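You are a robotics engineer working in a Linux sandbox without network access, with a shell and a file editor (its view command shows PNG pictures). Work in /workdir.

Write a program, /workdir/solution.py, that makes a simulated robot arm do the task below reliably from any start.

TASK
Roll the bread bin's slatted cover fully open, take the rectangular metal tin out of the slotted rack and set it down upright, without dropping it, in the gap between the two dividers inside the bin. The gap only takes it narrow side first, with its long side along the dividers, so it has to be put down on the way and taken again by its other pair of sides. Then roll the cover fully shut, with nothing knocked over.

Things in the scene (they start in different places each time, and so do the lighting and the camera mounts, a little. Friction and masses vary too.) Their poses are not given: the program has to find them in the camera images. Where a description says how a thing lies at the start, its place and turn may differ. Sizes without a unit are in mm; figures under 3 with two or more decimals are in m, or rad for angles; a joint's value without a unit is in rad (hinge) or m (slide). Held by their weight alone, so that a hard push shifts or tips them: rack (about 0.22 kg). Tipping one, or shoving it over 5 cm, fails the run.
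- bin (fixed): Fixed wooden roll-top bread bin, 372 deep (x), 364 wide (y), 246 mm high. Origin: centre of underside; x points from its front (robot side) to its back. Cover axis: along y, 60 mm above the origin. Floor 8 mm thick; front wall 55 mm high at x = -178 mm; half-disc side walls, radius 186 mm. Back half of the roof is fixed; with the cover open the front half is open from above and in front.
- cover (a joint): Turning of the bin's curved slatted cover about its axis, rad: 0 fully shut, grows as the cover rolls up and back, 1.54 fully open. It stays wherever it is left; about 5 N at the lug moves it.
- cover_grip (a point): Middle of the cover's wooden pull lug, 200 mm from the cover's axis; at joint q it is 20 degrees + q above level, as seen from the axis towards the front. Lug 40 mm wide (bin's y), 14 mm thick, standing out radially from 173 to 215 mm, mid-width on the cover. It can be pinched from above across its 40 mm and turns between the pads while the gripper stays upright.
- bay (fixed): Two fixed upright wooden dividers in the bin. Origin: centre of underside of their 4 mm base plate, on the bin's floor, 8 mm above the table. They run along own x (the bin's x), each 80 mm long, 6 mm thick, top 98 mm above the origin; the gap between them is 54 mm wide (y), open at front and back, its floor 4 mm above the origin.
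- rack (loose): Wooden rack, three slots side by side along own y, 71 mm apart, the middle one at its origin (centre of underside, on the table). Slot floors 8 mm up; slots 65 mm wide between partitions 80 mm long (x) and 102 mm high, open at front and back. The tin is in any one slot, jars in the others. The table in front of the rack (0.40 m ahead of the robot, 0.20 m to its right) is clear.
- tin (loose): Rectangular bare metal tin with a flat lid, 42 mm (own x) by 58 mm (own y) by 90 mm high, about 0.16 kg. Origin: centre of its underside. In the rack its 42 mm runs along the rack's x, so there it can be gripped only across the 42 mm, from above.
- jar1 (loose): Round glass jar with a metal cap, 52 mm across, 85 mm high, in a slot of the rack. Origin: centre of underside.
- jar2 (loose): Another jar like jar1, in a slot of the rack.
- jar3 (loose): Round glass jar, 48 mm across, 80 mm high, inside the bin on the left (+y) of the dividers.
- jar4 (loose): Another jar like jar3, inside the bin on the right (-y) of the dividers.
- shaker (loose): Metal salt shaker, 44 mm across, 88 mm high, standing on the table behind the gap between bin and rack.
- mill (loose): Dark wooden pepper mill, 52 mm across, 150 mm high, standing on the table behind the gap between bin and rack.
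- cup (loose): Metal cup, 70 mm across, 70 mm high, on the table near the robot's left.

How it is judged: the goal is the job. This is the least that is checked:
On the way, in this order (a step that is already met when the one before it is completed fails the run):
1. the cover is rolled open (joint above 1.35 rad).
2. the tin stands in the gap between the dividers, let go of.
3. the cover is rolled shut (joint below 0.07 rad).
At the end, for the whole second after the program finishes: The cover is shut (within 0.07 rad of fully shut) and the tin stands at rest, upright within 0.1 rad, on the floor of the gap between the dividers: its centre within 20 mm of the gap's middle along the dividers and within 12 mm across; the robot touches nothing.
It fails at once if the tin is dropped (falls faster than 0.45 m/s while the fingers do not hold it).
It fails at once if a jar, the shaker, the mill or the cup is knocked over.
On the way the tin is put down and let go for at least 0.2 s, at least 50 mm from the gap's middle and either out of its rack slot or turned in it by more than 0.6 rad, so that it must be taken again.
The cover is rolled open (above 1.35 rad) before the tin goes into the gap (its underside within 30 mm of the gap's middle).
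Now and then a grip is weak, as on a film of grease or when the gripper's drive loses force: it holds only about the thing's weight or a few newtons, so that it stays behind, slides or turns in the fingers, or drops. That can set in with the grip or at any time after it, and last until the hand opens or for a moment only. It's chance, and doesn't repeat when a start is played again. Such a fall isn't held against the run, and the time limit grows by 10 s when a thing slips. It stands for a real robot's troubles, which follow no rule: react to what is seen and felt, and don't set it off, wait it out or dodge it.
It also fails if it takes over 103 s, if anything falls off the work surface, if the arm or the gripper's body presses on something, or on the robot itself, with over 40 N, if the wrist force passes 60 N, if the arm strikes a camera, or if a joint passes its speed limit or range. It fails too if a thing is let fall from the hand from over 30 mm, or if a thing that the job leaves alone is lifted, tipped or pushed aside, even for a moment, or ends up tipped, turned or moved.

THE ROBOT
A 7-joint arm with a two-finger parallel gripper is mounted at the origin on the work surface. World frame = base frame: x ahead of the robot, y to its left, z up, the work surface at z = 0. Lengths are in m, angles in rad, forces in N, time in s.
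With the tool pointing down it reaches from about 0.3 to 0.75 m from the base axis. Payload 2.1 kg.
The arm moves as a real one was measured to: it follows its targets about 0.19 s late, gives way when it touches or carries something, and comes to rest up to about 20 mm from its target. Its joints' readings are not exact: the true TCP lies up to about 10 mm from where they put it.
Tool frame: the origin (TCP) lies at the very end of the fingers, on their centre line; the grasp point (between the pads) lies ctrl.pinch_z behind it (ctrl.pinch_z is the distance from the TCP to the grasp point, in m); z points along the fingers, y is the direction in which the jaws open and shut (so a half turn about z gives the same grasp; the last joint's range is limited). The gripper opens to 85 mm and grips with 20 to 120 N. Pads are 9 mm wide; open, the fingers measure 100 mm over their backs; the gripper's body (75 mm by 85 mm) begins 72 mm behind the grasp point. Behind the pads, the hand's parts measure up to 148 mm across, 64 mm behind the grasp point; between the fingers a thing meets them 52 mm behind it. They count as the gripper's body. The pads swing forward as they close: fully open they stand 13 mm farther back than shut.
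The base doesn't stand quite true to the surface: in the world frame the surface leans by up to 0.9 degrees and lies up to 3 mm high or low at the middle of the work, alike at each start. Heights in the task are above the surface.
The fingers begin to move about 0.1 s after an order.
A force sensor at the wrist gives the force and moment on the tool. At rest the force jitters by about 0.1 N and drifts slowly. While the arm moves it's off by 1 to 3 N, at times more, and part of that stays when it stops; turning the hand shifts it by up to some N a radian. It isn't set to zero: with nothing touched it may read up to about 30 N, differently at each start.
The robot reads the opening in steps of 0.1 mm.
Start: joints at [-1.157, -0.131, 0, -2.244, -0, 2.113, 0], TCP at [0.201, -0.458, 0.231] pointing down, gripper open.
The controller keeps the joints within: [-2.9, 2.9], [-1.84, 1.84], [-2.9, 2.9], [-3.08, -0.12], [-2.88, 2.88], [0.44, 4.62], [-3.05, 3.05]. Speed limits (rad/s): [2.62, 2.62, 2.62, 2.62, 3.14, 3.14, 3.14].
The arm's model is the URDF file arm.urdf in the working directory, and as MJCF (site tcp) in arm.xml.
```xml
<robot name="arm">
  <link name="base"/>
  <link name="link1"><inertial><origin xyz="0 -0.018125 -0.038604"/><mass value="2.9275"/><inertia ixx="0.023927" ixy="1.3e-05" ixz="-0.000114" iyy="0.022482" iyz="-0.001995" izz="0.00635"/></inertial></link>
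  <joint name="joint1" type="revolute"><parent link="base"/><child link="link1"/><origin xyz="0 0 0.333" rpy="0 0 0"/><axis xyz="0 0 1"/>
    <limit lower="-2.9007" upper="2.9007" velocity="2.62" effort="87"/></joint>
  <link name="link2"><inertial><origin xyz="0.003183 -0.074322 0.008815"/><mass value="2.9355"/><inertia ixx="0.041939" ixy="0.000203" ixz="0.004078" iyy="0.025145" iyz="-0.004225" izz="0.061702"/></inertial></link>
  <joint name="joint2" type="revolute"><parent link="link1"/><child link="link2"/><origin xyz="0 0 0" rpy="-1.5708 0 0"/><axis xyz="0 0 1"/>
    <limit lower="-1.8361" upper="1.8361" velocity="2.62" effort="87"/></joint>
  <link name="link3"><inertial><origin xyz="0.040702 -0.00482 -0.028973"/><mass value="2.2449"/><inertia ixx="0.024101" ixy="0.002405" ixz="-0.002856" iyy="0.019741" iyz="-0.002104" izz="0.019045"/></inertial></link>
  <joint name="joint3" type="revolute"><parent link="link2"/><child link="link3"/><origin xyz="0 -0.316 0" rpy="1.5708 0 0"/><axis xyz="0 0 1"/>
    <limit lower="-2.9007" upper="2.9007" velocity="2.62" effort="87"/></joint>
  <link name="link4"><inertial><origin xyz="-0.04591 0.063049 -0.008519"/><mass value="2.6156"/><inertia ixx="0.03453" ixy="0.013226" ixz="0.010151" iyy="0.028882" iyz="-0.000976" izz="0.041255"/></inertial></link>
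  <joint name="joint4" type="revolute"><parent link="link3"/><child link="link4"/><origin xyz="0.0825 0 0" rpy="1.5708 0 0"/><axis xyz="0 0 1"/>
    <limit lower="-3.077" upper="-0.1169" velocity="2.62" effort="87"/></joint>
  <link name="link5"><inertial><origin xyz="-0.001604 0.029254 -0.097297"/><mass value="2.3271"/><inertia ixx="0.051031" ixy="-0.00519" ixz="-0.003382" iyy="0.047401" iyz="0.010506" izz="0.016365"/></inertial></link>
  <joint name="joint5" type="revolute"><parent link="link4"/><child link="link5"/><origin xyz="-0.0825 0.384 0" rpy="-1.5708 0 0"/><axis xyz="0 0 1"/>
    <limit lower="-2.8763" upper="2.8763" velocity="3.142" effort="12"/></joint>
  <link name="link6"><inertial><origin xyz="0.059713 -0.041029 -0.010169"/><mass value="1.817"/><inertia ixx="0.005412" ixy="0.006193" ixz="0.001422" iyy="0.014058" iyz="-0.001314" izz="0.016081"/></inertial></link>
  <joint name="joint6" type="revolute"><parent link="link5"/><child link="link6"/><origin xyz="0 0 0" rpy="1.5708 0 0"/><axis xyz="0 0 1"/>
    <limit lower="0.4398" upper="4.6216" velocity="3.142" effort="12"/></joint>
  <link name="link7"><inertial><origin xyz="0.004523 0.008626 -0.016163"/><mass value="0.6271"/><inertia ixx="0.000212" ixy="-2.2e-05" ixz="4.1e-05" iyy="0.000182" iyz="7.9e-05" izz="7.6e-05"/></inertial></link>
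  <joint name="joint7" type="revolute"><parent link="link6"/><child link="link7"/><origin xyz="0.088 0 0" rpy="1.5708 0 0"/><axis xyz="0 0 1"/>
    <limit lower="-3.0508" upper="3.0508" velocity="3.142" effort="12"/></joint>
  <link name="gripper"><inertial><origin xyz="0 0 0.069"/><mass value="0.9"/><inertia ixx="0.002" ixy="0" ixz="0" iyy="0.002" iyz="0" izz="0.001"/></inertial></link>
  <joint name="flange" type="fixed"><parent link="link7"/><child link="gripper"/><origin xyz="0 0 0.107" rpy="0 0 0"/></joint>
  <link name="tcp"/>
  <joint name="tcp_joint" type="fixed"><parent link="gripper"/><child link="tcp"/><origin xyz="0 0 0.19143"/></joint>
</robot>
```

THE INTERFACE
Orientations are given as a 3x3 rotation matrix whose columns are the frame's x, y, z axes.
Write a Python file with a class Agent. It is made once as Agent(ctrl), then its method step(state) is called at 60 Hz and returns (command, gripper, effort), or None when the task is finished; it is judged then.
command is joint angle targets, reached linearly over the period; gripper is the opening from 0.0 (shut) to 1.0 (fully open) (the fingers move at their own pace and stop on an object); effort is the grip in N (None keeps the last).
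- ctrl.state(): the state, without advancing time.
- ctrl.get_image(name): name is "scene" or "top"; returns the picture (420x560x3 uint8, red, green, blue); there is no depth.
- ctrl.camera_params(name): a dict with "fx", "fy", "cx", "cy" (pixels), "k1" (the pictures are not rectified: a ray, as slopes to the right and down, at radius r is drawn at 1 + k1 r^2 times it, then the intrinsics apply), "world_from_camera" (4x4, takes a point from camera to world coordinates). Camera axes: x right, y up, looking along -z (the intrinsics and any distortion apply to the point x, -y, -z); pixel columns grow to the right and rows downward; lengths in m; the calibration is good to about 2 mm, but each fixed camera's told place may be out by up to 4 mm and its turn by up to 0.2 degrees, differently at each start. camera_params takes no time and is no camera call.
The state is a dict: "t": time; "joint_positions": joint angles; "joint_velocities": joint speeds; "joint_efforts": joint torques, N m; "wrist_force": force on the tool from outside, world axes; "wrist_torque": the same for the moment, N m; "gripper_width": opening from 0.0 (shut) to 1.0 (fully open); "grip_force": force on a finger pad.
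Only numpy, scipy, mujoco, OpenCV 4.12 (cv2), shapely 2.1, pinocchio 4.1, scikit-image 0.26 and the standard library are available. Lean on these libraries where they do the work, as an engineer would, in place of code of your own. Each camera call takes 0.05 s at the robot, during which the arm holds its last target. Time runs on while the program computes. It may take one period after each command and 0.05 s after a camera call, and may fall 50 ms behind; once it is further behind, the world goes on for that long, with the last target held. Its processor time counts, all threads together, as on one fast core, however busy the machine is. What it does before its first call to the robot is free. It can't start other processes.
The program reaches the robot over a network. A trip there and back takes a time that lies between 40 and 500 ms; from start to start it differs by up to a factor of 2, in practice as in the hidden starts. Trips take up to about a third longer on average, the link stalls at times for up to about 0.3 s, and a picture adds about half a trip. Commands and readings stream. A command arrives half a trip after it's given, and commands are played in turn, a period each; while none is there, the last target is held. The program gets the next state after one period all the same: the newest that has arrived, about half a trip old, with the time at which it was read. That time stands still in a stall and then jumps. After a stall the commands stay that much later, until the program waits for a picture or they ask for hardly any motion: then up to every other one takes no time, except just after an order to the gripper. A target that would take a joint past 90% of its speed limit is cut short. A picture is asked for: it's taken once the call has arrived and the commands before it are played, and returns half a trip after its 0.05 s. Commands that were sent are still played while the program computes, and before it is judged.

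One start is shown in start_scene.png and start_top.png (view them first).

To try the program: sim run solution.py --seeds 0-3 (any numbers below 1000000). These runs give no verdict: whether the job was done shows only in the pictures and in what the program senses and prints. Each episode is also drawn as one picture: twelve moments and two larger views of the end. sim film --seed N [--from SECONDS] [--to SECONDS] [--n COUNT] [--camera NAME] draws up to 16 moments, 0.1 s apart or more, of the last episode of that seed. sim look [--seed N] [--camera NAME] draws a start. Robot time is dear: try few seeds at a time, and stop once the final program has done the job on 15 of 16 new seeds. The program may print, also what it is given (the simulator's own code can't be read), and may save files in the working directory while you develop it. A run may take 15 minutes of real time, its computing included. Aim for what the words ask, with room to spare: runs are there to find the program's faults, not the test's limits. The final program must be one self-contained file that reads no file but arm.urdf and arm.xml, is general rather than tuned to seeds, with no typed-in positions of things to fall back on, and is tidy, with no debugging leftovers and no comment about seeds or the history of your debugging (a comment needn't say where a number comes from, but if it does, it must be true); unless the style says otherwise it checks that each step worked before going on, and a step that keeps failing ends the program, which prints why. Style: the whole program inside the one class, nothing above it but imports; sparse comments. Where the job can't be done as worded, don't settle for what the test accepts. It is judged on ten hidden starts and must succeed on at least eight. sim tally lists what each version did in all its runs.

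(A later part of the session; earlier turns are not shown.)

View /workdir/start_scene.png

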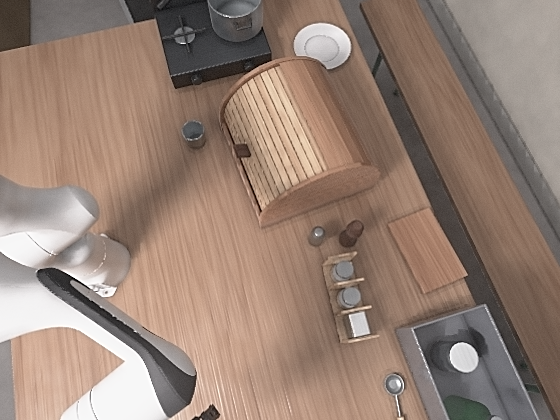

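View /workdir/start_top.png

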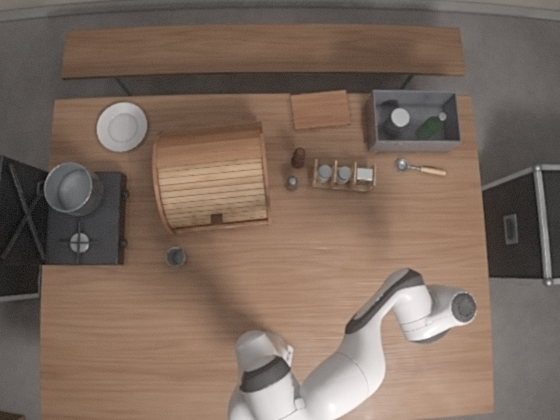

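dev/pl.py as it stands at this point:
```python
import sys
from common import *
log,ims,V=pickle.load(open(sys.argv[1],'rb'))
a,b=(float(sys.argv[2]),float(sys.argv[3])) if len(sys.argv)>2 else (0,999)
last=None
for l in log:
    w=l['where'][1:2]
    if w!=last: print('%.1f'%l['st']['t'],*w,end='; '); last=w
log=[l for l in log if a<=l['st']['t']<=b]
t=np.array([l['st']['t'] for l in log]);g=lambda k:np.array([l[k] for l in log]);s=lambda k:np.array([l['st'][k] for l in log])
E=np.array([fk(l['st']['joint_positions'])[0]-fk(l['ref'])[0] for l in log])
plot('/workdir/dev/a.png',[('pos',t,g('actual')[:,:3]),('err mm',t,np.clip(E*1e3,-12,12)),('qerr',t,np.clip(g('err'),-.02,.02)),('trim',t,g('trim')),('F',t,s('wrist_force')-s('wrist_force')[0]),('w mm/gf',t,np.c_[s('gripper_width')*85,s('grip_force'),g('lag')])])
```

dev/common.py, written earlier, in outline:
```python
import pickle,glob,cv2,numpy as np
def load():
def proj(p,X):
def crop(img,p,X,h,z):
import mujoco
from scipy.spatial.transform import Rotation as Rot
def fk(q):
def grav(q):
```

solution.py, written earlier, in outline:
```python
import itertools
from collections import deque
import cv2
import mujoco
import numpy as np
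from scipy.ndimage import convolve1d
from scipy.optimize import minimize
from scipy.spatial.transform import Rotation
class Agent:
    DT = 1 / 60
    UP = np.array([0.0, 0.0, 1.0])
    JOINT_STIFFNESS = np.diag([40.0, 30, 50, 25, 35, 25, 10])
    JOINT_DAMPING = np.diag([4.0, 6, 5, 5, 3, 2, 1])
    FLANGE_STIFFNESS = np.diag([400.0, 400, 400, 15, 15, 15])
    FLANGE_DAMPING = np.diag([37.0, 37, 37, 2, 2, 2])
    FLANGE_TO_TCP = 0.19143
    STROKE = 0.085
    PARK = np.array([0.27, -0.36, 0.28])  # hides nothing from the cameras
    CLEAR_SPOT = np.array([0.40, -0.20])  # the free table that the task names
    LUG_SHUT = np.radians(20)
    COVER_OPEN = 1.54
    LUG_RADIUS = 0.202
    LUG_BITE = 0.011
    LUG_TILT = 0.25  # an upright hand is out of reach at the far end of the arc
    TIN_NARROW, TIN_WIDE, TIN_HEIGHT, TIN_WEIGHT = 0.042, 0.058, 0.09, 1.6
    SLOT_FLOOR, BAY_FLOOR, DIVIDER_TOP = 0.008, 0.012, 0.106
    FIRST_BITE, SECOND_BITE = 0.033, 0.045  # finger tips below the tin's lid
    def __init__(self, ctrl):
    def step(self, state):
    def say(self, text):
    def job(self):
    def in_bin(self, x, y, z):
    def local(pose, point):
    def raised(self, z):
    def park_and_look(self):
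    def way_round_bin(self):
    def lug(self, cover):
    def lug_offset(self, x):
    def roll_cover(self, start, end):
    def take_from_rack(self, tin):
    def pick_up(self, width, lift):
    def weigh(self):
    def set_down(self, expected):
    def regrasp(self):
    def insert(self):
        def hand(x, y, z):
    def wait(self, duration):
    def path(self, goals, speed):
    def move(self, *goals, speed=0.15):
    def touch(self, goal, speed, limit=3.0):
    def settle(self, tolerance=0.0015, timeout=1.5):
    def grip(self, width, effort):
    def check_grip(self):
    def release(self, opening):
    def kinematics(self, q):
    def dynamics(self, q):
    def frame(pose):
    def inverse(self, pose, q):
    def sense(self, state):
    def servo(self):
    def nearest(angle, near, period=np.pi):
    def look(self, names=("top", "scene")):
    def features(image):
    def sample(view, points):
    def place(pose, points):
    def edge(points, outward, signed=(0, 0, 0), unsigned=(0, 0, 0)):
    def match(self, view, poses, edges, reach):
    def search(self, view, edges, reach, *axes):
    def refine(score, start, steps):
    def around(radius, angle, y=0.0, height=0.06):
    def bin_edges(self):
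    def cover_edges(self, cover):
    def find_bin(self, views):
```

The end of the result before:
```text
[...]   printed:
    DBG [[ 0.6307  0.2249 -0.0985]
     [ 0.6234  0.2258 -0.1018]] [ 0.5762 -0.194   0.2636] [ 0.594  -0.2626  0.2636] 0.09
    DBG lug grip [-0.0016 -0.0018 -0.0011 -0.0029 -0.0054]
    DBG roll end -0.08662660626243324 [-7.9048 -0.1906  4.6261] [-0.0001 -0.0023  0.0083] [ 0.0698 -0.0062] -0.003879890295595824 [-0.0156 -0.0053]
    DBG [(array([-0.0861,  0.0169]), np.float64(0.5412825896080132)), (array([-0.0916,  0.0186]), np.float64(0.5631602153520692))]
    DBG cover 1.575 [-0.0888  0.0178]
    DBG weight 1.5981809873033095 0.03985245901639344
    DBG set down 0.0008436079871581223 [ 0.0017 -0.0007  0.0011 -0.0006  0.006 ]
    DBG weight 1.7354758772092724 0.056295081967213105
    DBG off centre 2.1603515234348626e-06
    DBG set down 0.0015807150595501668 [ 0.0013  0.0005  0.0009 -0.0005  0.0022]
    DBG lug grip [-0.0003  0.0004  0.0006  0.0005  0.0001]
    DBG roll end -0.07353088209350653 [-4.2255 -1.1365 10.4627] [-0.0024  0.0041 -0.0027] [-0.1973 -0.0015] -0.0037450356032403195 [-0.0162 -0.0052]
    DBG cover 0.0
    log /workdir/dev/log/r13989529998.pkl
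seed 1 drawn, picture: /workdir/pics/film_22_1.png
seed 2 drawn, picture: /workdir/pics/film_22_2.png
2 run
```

```bash
cd /workdir; python3 dev/pl.py dev/log/r13987992754.pkl; cat > dev/v6.py <<'E'
import sys,os;os.chdir('/workdir');sys.path.insert(0,'/workdir')
from common import *
from solution import Agent as A
rows=[]
for f in sys.argv[1:]:
    log,ims,V=pickle.load(open(f,'rb'))
    r=[]
    for k,(i,n,im,p) in enumerate(ims[4:7]):
        X=A.place(V['bin'],[(*V['bay'],.102 if k else .17)])[0]
        c=crop(im,p,X,35,9);u=proj(p,X)
        b=V['bins'][int(n=='scene')]
        pose=np.r_[A.place(b,[(V['bay'][0]-(.025 if k==0 else 0),V['bay'][1],0)])[0,:2],b[2]]
        for z in ((.126,.216) if k==0 else (.102,)):
          for v in proj(p,A.place(pose,[(sx*.029,sy*.021,z) for sx in(-1,1) for sy in (-1,1)])): cv2.circle(c,tuple(np.round((v-u+35)*9).astype(int)),2,(255,0,0),-1)
        r.append(c)
    rows.append(np.hstack(r))
cv2.imwrite('dev/b.png',np.vstack(rows))
E
python3 dev/v6.py dev/log/r1398*
```

View /workdir/dev/a.png

View /workdir/dev/b.png

View /workdir/pics/film_22_1.png

```text
0.0 roll_cover; 12.7 park_and_look; 15.3 take_from_rack; 27.0 regrasp; 32.9 insert; 44.2 park_and_look; 46.5 roll_cover; 59.4 park_and_look; 61.5;
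```

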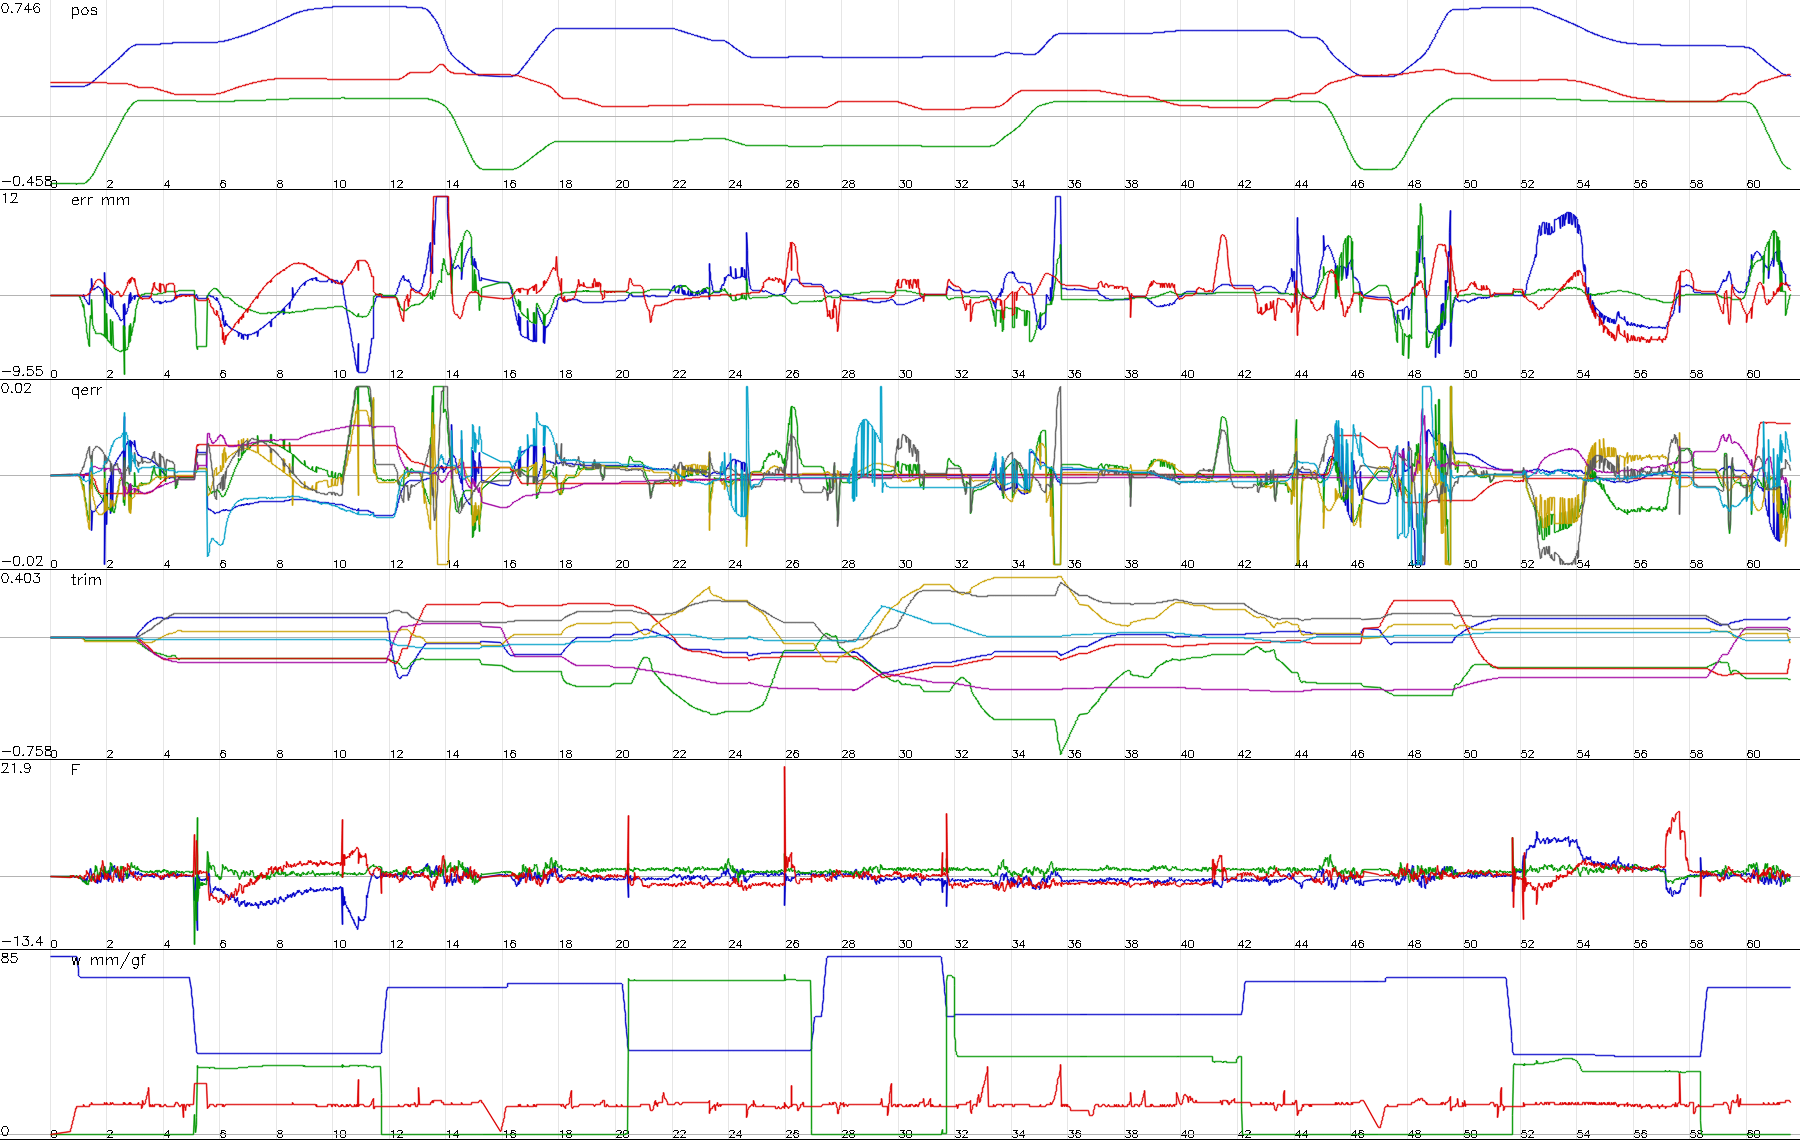

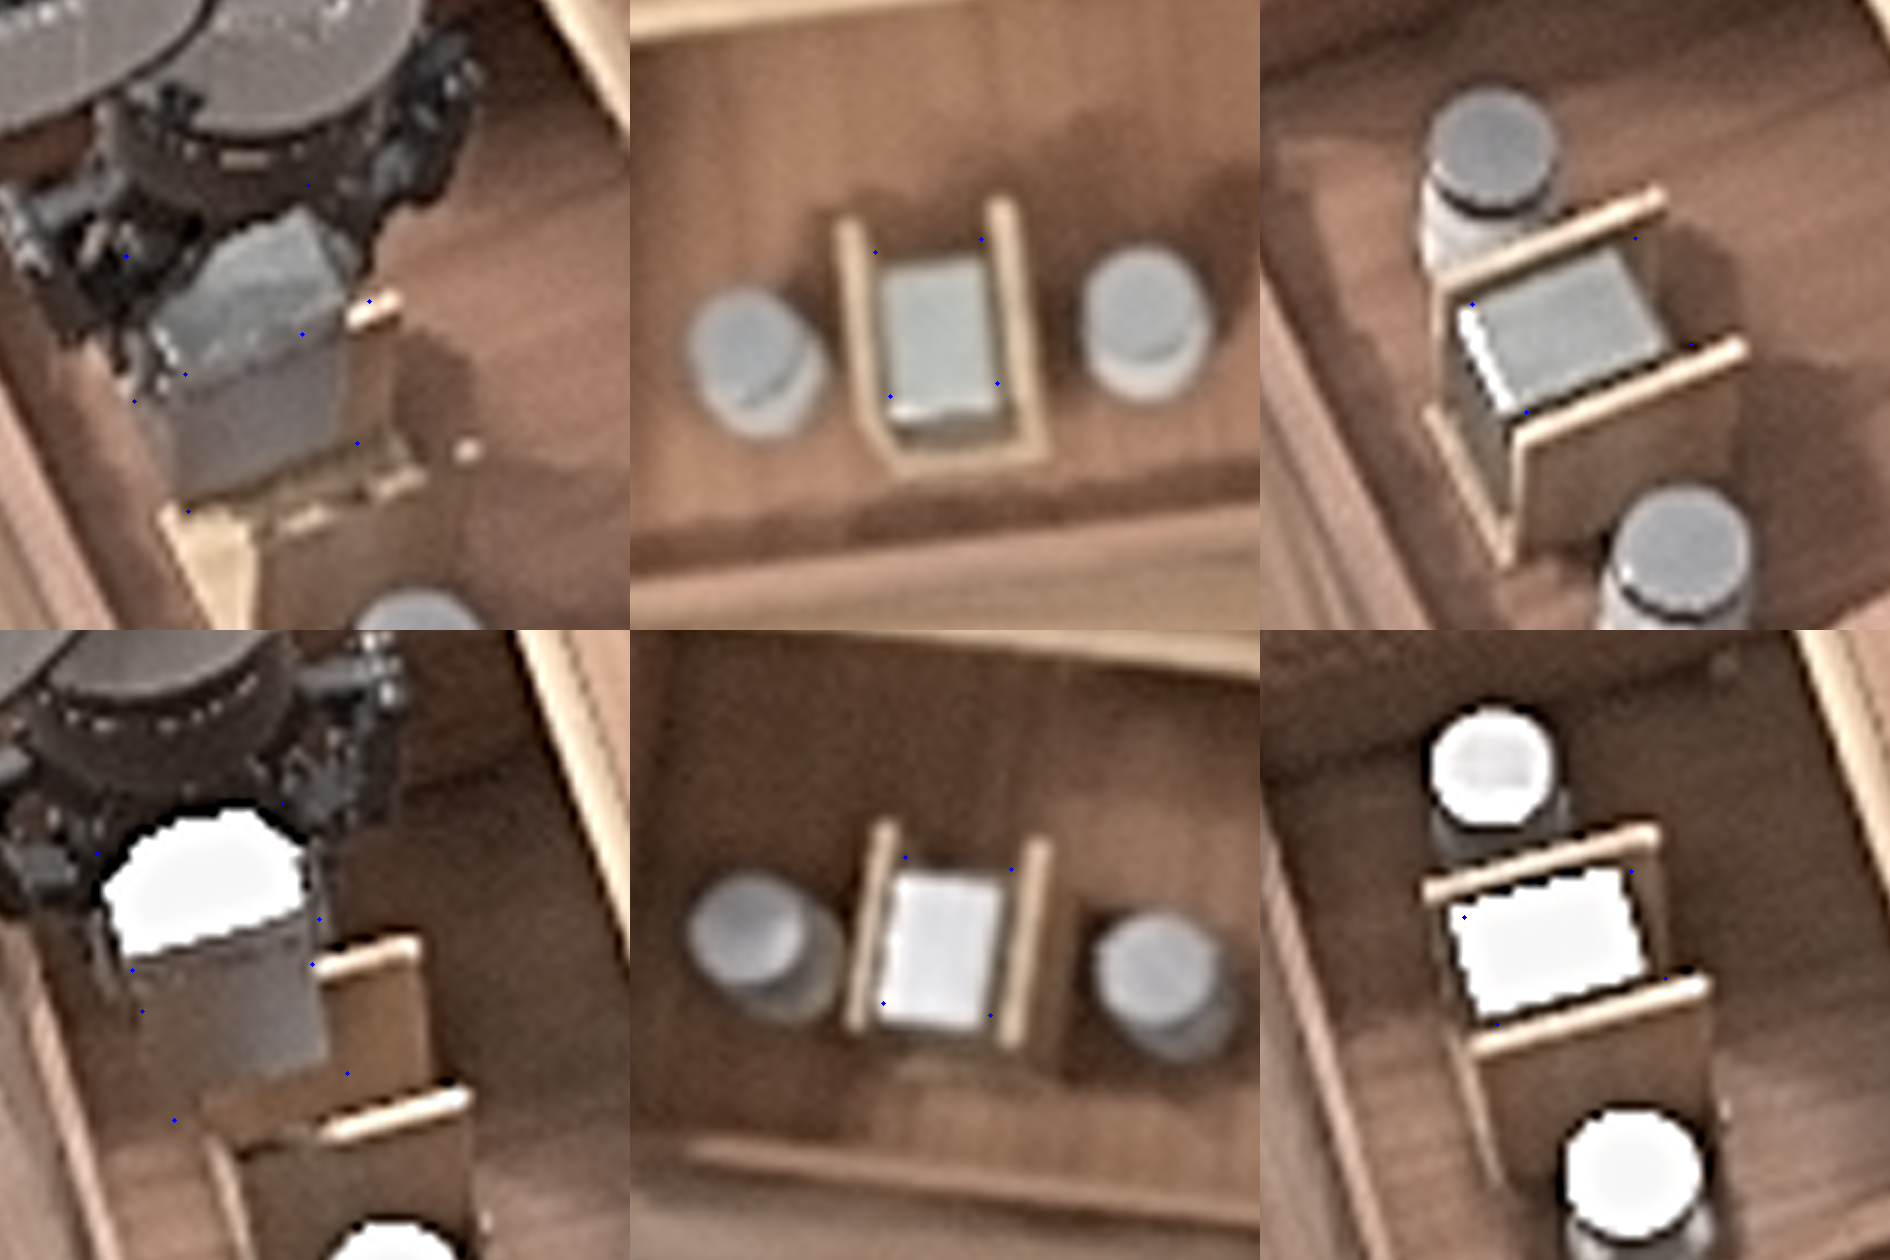

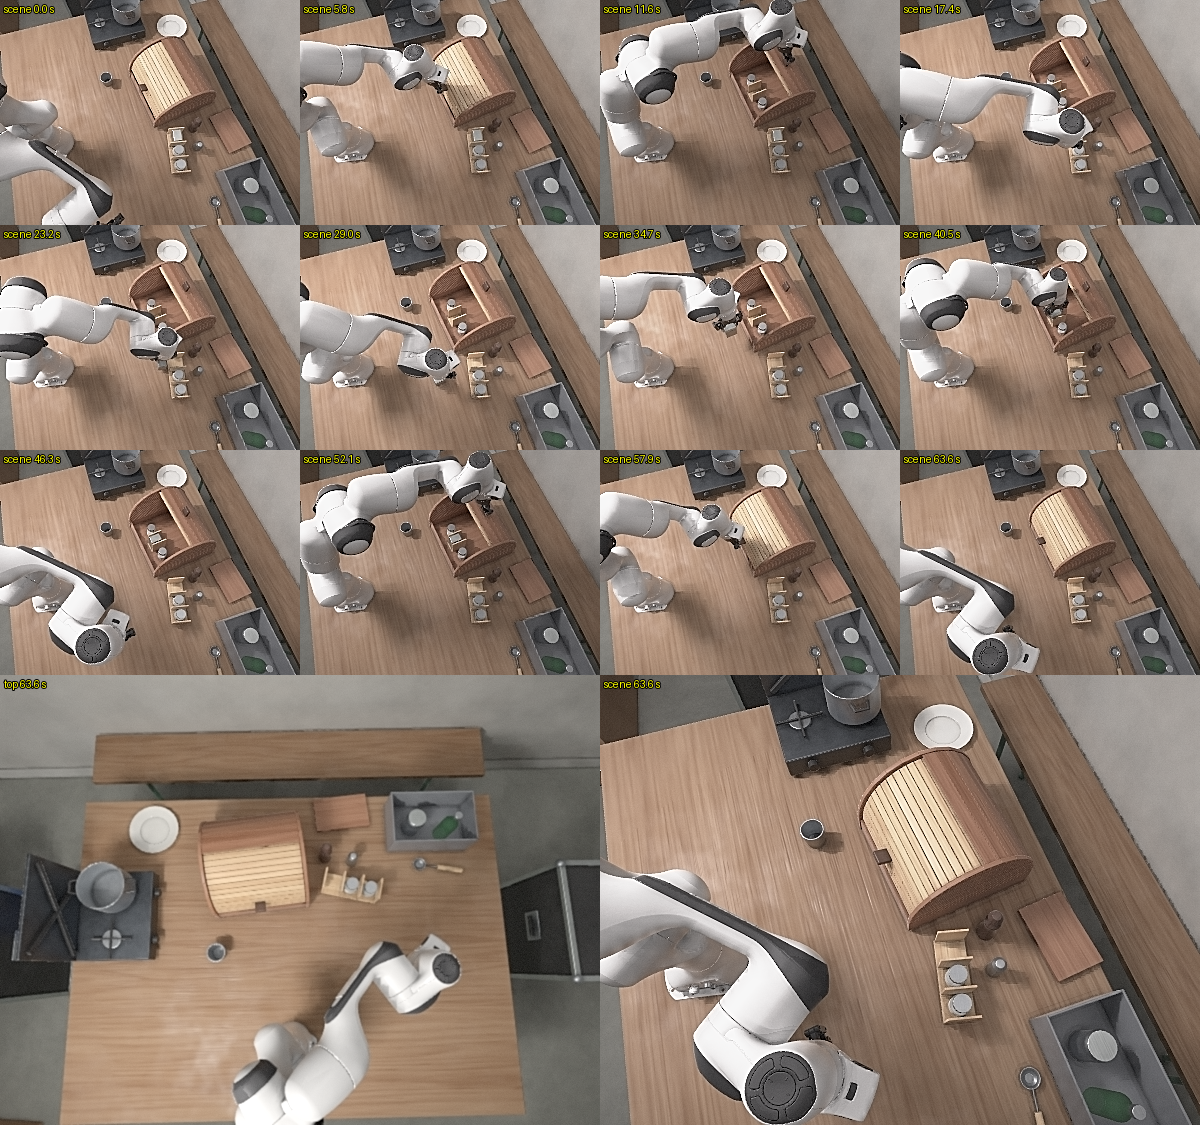

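```bash
cd /workdir; cat > dev/lag.py <<'E'
import sys,os;os.chdir('/workdir');sys.path.insert(0,'/workdir')
from common import *
from solution import Agent
A=Agent(None);pan=[]
for f in sys.argv[1:]:
    log=pickle.load(open(f,'rb'))[0][:-1]; C=np.array([l['cmd'] for l in log]); M=[]
    for i,l in enumerate(log):
        s=l['st'];q=s['joint_positions'];K,D,g=A.dynamics(q); p=q+np.linalg.solve(K,s['joint_efforts']-g+D@s['joint_velocities'])
        M.append(np.linalg.norm(C[np.maximum(i-1-np.arange(60),0)]-p,axis=1))
    M=np.array(M); t=np.array([l['st']['t'] for l in log]); lag=0;c=np.zeros(60);L=[]
    for mm in M:
        c=np.minimum(c,c.min()+.004+.002*np.abs(np.arange(60)-lag))+np.minimum(mm,.05); c-=c.min(); lag=int(np.argmin(c+1e-3*np.abs(np.arange(60)-lag)));L.append(lag)
    pan+=[('lag',t,np.c_[[l['lag'] for l in log],L]),('min',t,np.minimum(np.c_[M.min(1),M[np.arange(len(L)),L]],.03)),('Fz',t,np.clip(np.convolve([l['st']['wrist_force'][2]-log[0]['st']['wrist_force'][2] for l in log],np.ones(5)/5,'same'),-4,4))]
plot('dev/a.png',pan)
E
python3 dev/lag.py dev/log/r1398*
```

View /workdir/dev/a.png

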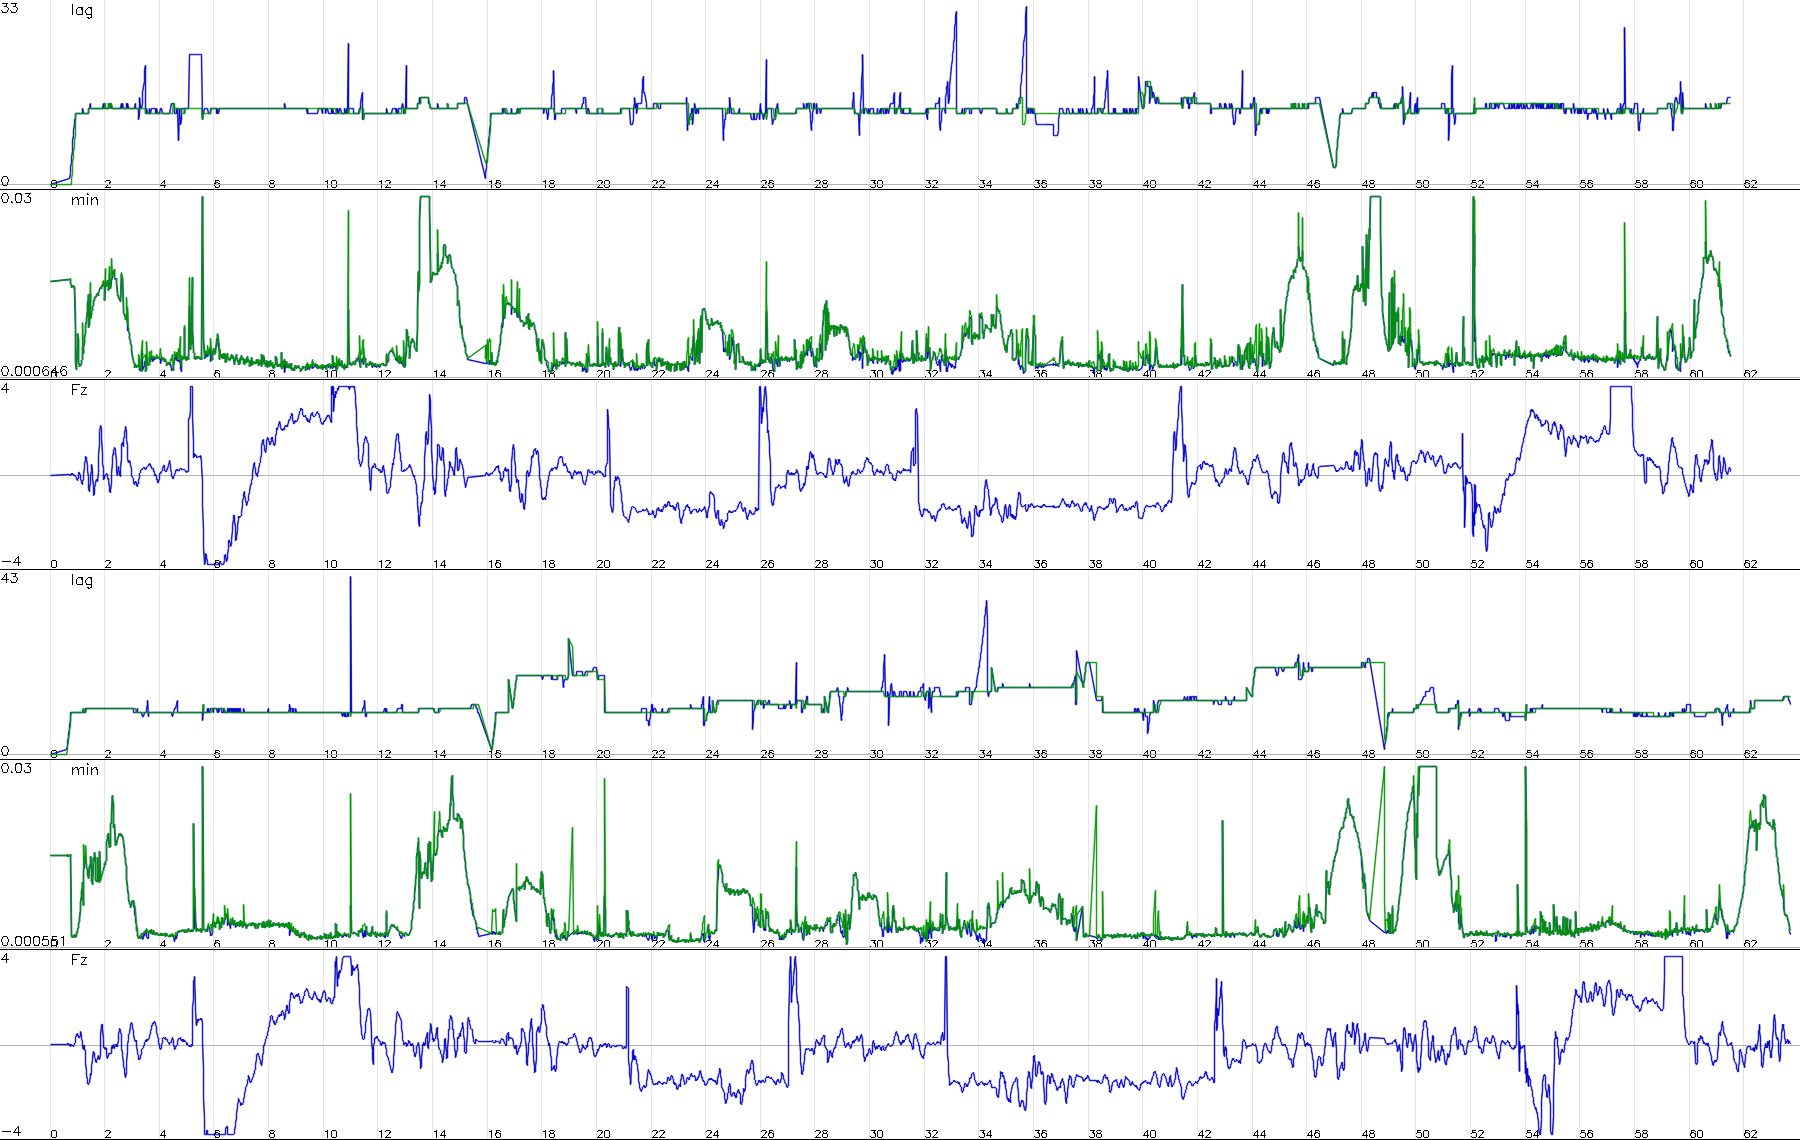

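```bash
cd /workdir; cat > dev/t4.py <<'E'
import sys,os;os.chdir('/workdir');sys.path.insert(0,'/workdir')
from common import *
from solution import Agent
A=Agent(None);ims=[]
for e in load():
    V=[(e[n]['p'],A.features(e[n]['imgs'][0])) for n in ('top','scene')]
    rack,tin=A.find_rack(V); b=A.find_bin(V).mean(0)
    print(np.round(A.local(b,A.place(rack,[(0,.071,0)])[0]),3),np.round(A.local(b,A.place(rack,[(-.085,.071,0)])[0]),3),np.round(A.local(rack,A.CLEAR_SPOT),3),np.round(A.local(b,A.CLEAR_SPOT),3))
    y,x=np.meshgrid(np.arange(.22,-.18,-.001)[:400],np.arange(.2,-.1,-.001)[:300]); X=np.dstack([x,y,x*0+.135])
    im=A.sample((e['scene']['p'],e['scene']['imgs'][0][:,:,::-1].copy()),A.place(rack,X.reshape(-1,3)).reshape(X.shape))
    for s in(-71,0,71): cv2.rectangle(im,(220+s-20,200-74),(220+s+20,200+74),(255,0,0))
    ims.append(im)
cv2.imwrite('dev/a.png',np.vstack([np.hstack(ims[i:i+4]) for i in range(0,16,4)]))
E
python3 dev/t4.py
```

View /workdir/dev/a.png

```text
[-0.034 -0.356] [-0.114 -0.386] [-0.171  0.04 ] [-0.183 -0.446]
[-0.13  -0.473] [-0.213 -0.492] [-0.082  0.122] [-0.221 -0.442]
[-0.114 -0.308] [-0.195 -0.285] [-0.072  0.03 ] [-0.194 -0.328]
[-0.104 -0.286] [-0.185 -0.258] [-0.186 -0.004] [-0.305 -0.296]
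[-0.101 -0.315] [-0.186 -0.32 ] [-0.128  0.   ] [-0.225 -0.393]
[-0.103 -0.518] [-0.184 -0.545] [-0.095  0.199] [-0.234 -0.427]
[-0.014 -0.266] [-0.099 -0.271] [-0.19  -0.011] [-0.199 -0.36 ]
[-0.014 -0.417] [-0.089 -0.458] [-0.138  0.129] [-0.163 -0.432]
[-0.163 -0.41 ] [-0.248 -0.41 ] [-0.129  0.108] [-0.292 -0.373]
[-0.178 -0.431] [-0.263 -0.435] [-0.074  0.177] [-0.256 -0.329]
[-0.199 -0.363] [-0.275 -0.403] [-0.072  0.097] [-0.276 -0.373]
[-0.063 -0.482] [-0.144 -0.455] [-0.196  0.134] [-0.229 -0.36 ]
[ 0.019 -0.36 ] [-0.055 -0.318] [-0.249  0.005] [-0.23  -0.296]
[-0.135 -0.423] [-0.219 -0.437] [-0.092  0.15 ] [-0.239 -0.36 ]
[ 0.067 -0.499] [-0.017 -0.484] [-0.186  0.051] [-0.12  -0.485]
[-0.101 -0.487] [-0.175 -0.529] [-0.038  0.189] [-0.193 -0.403]
```

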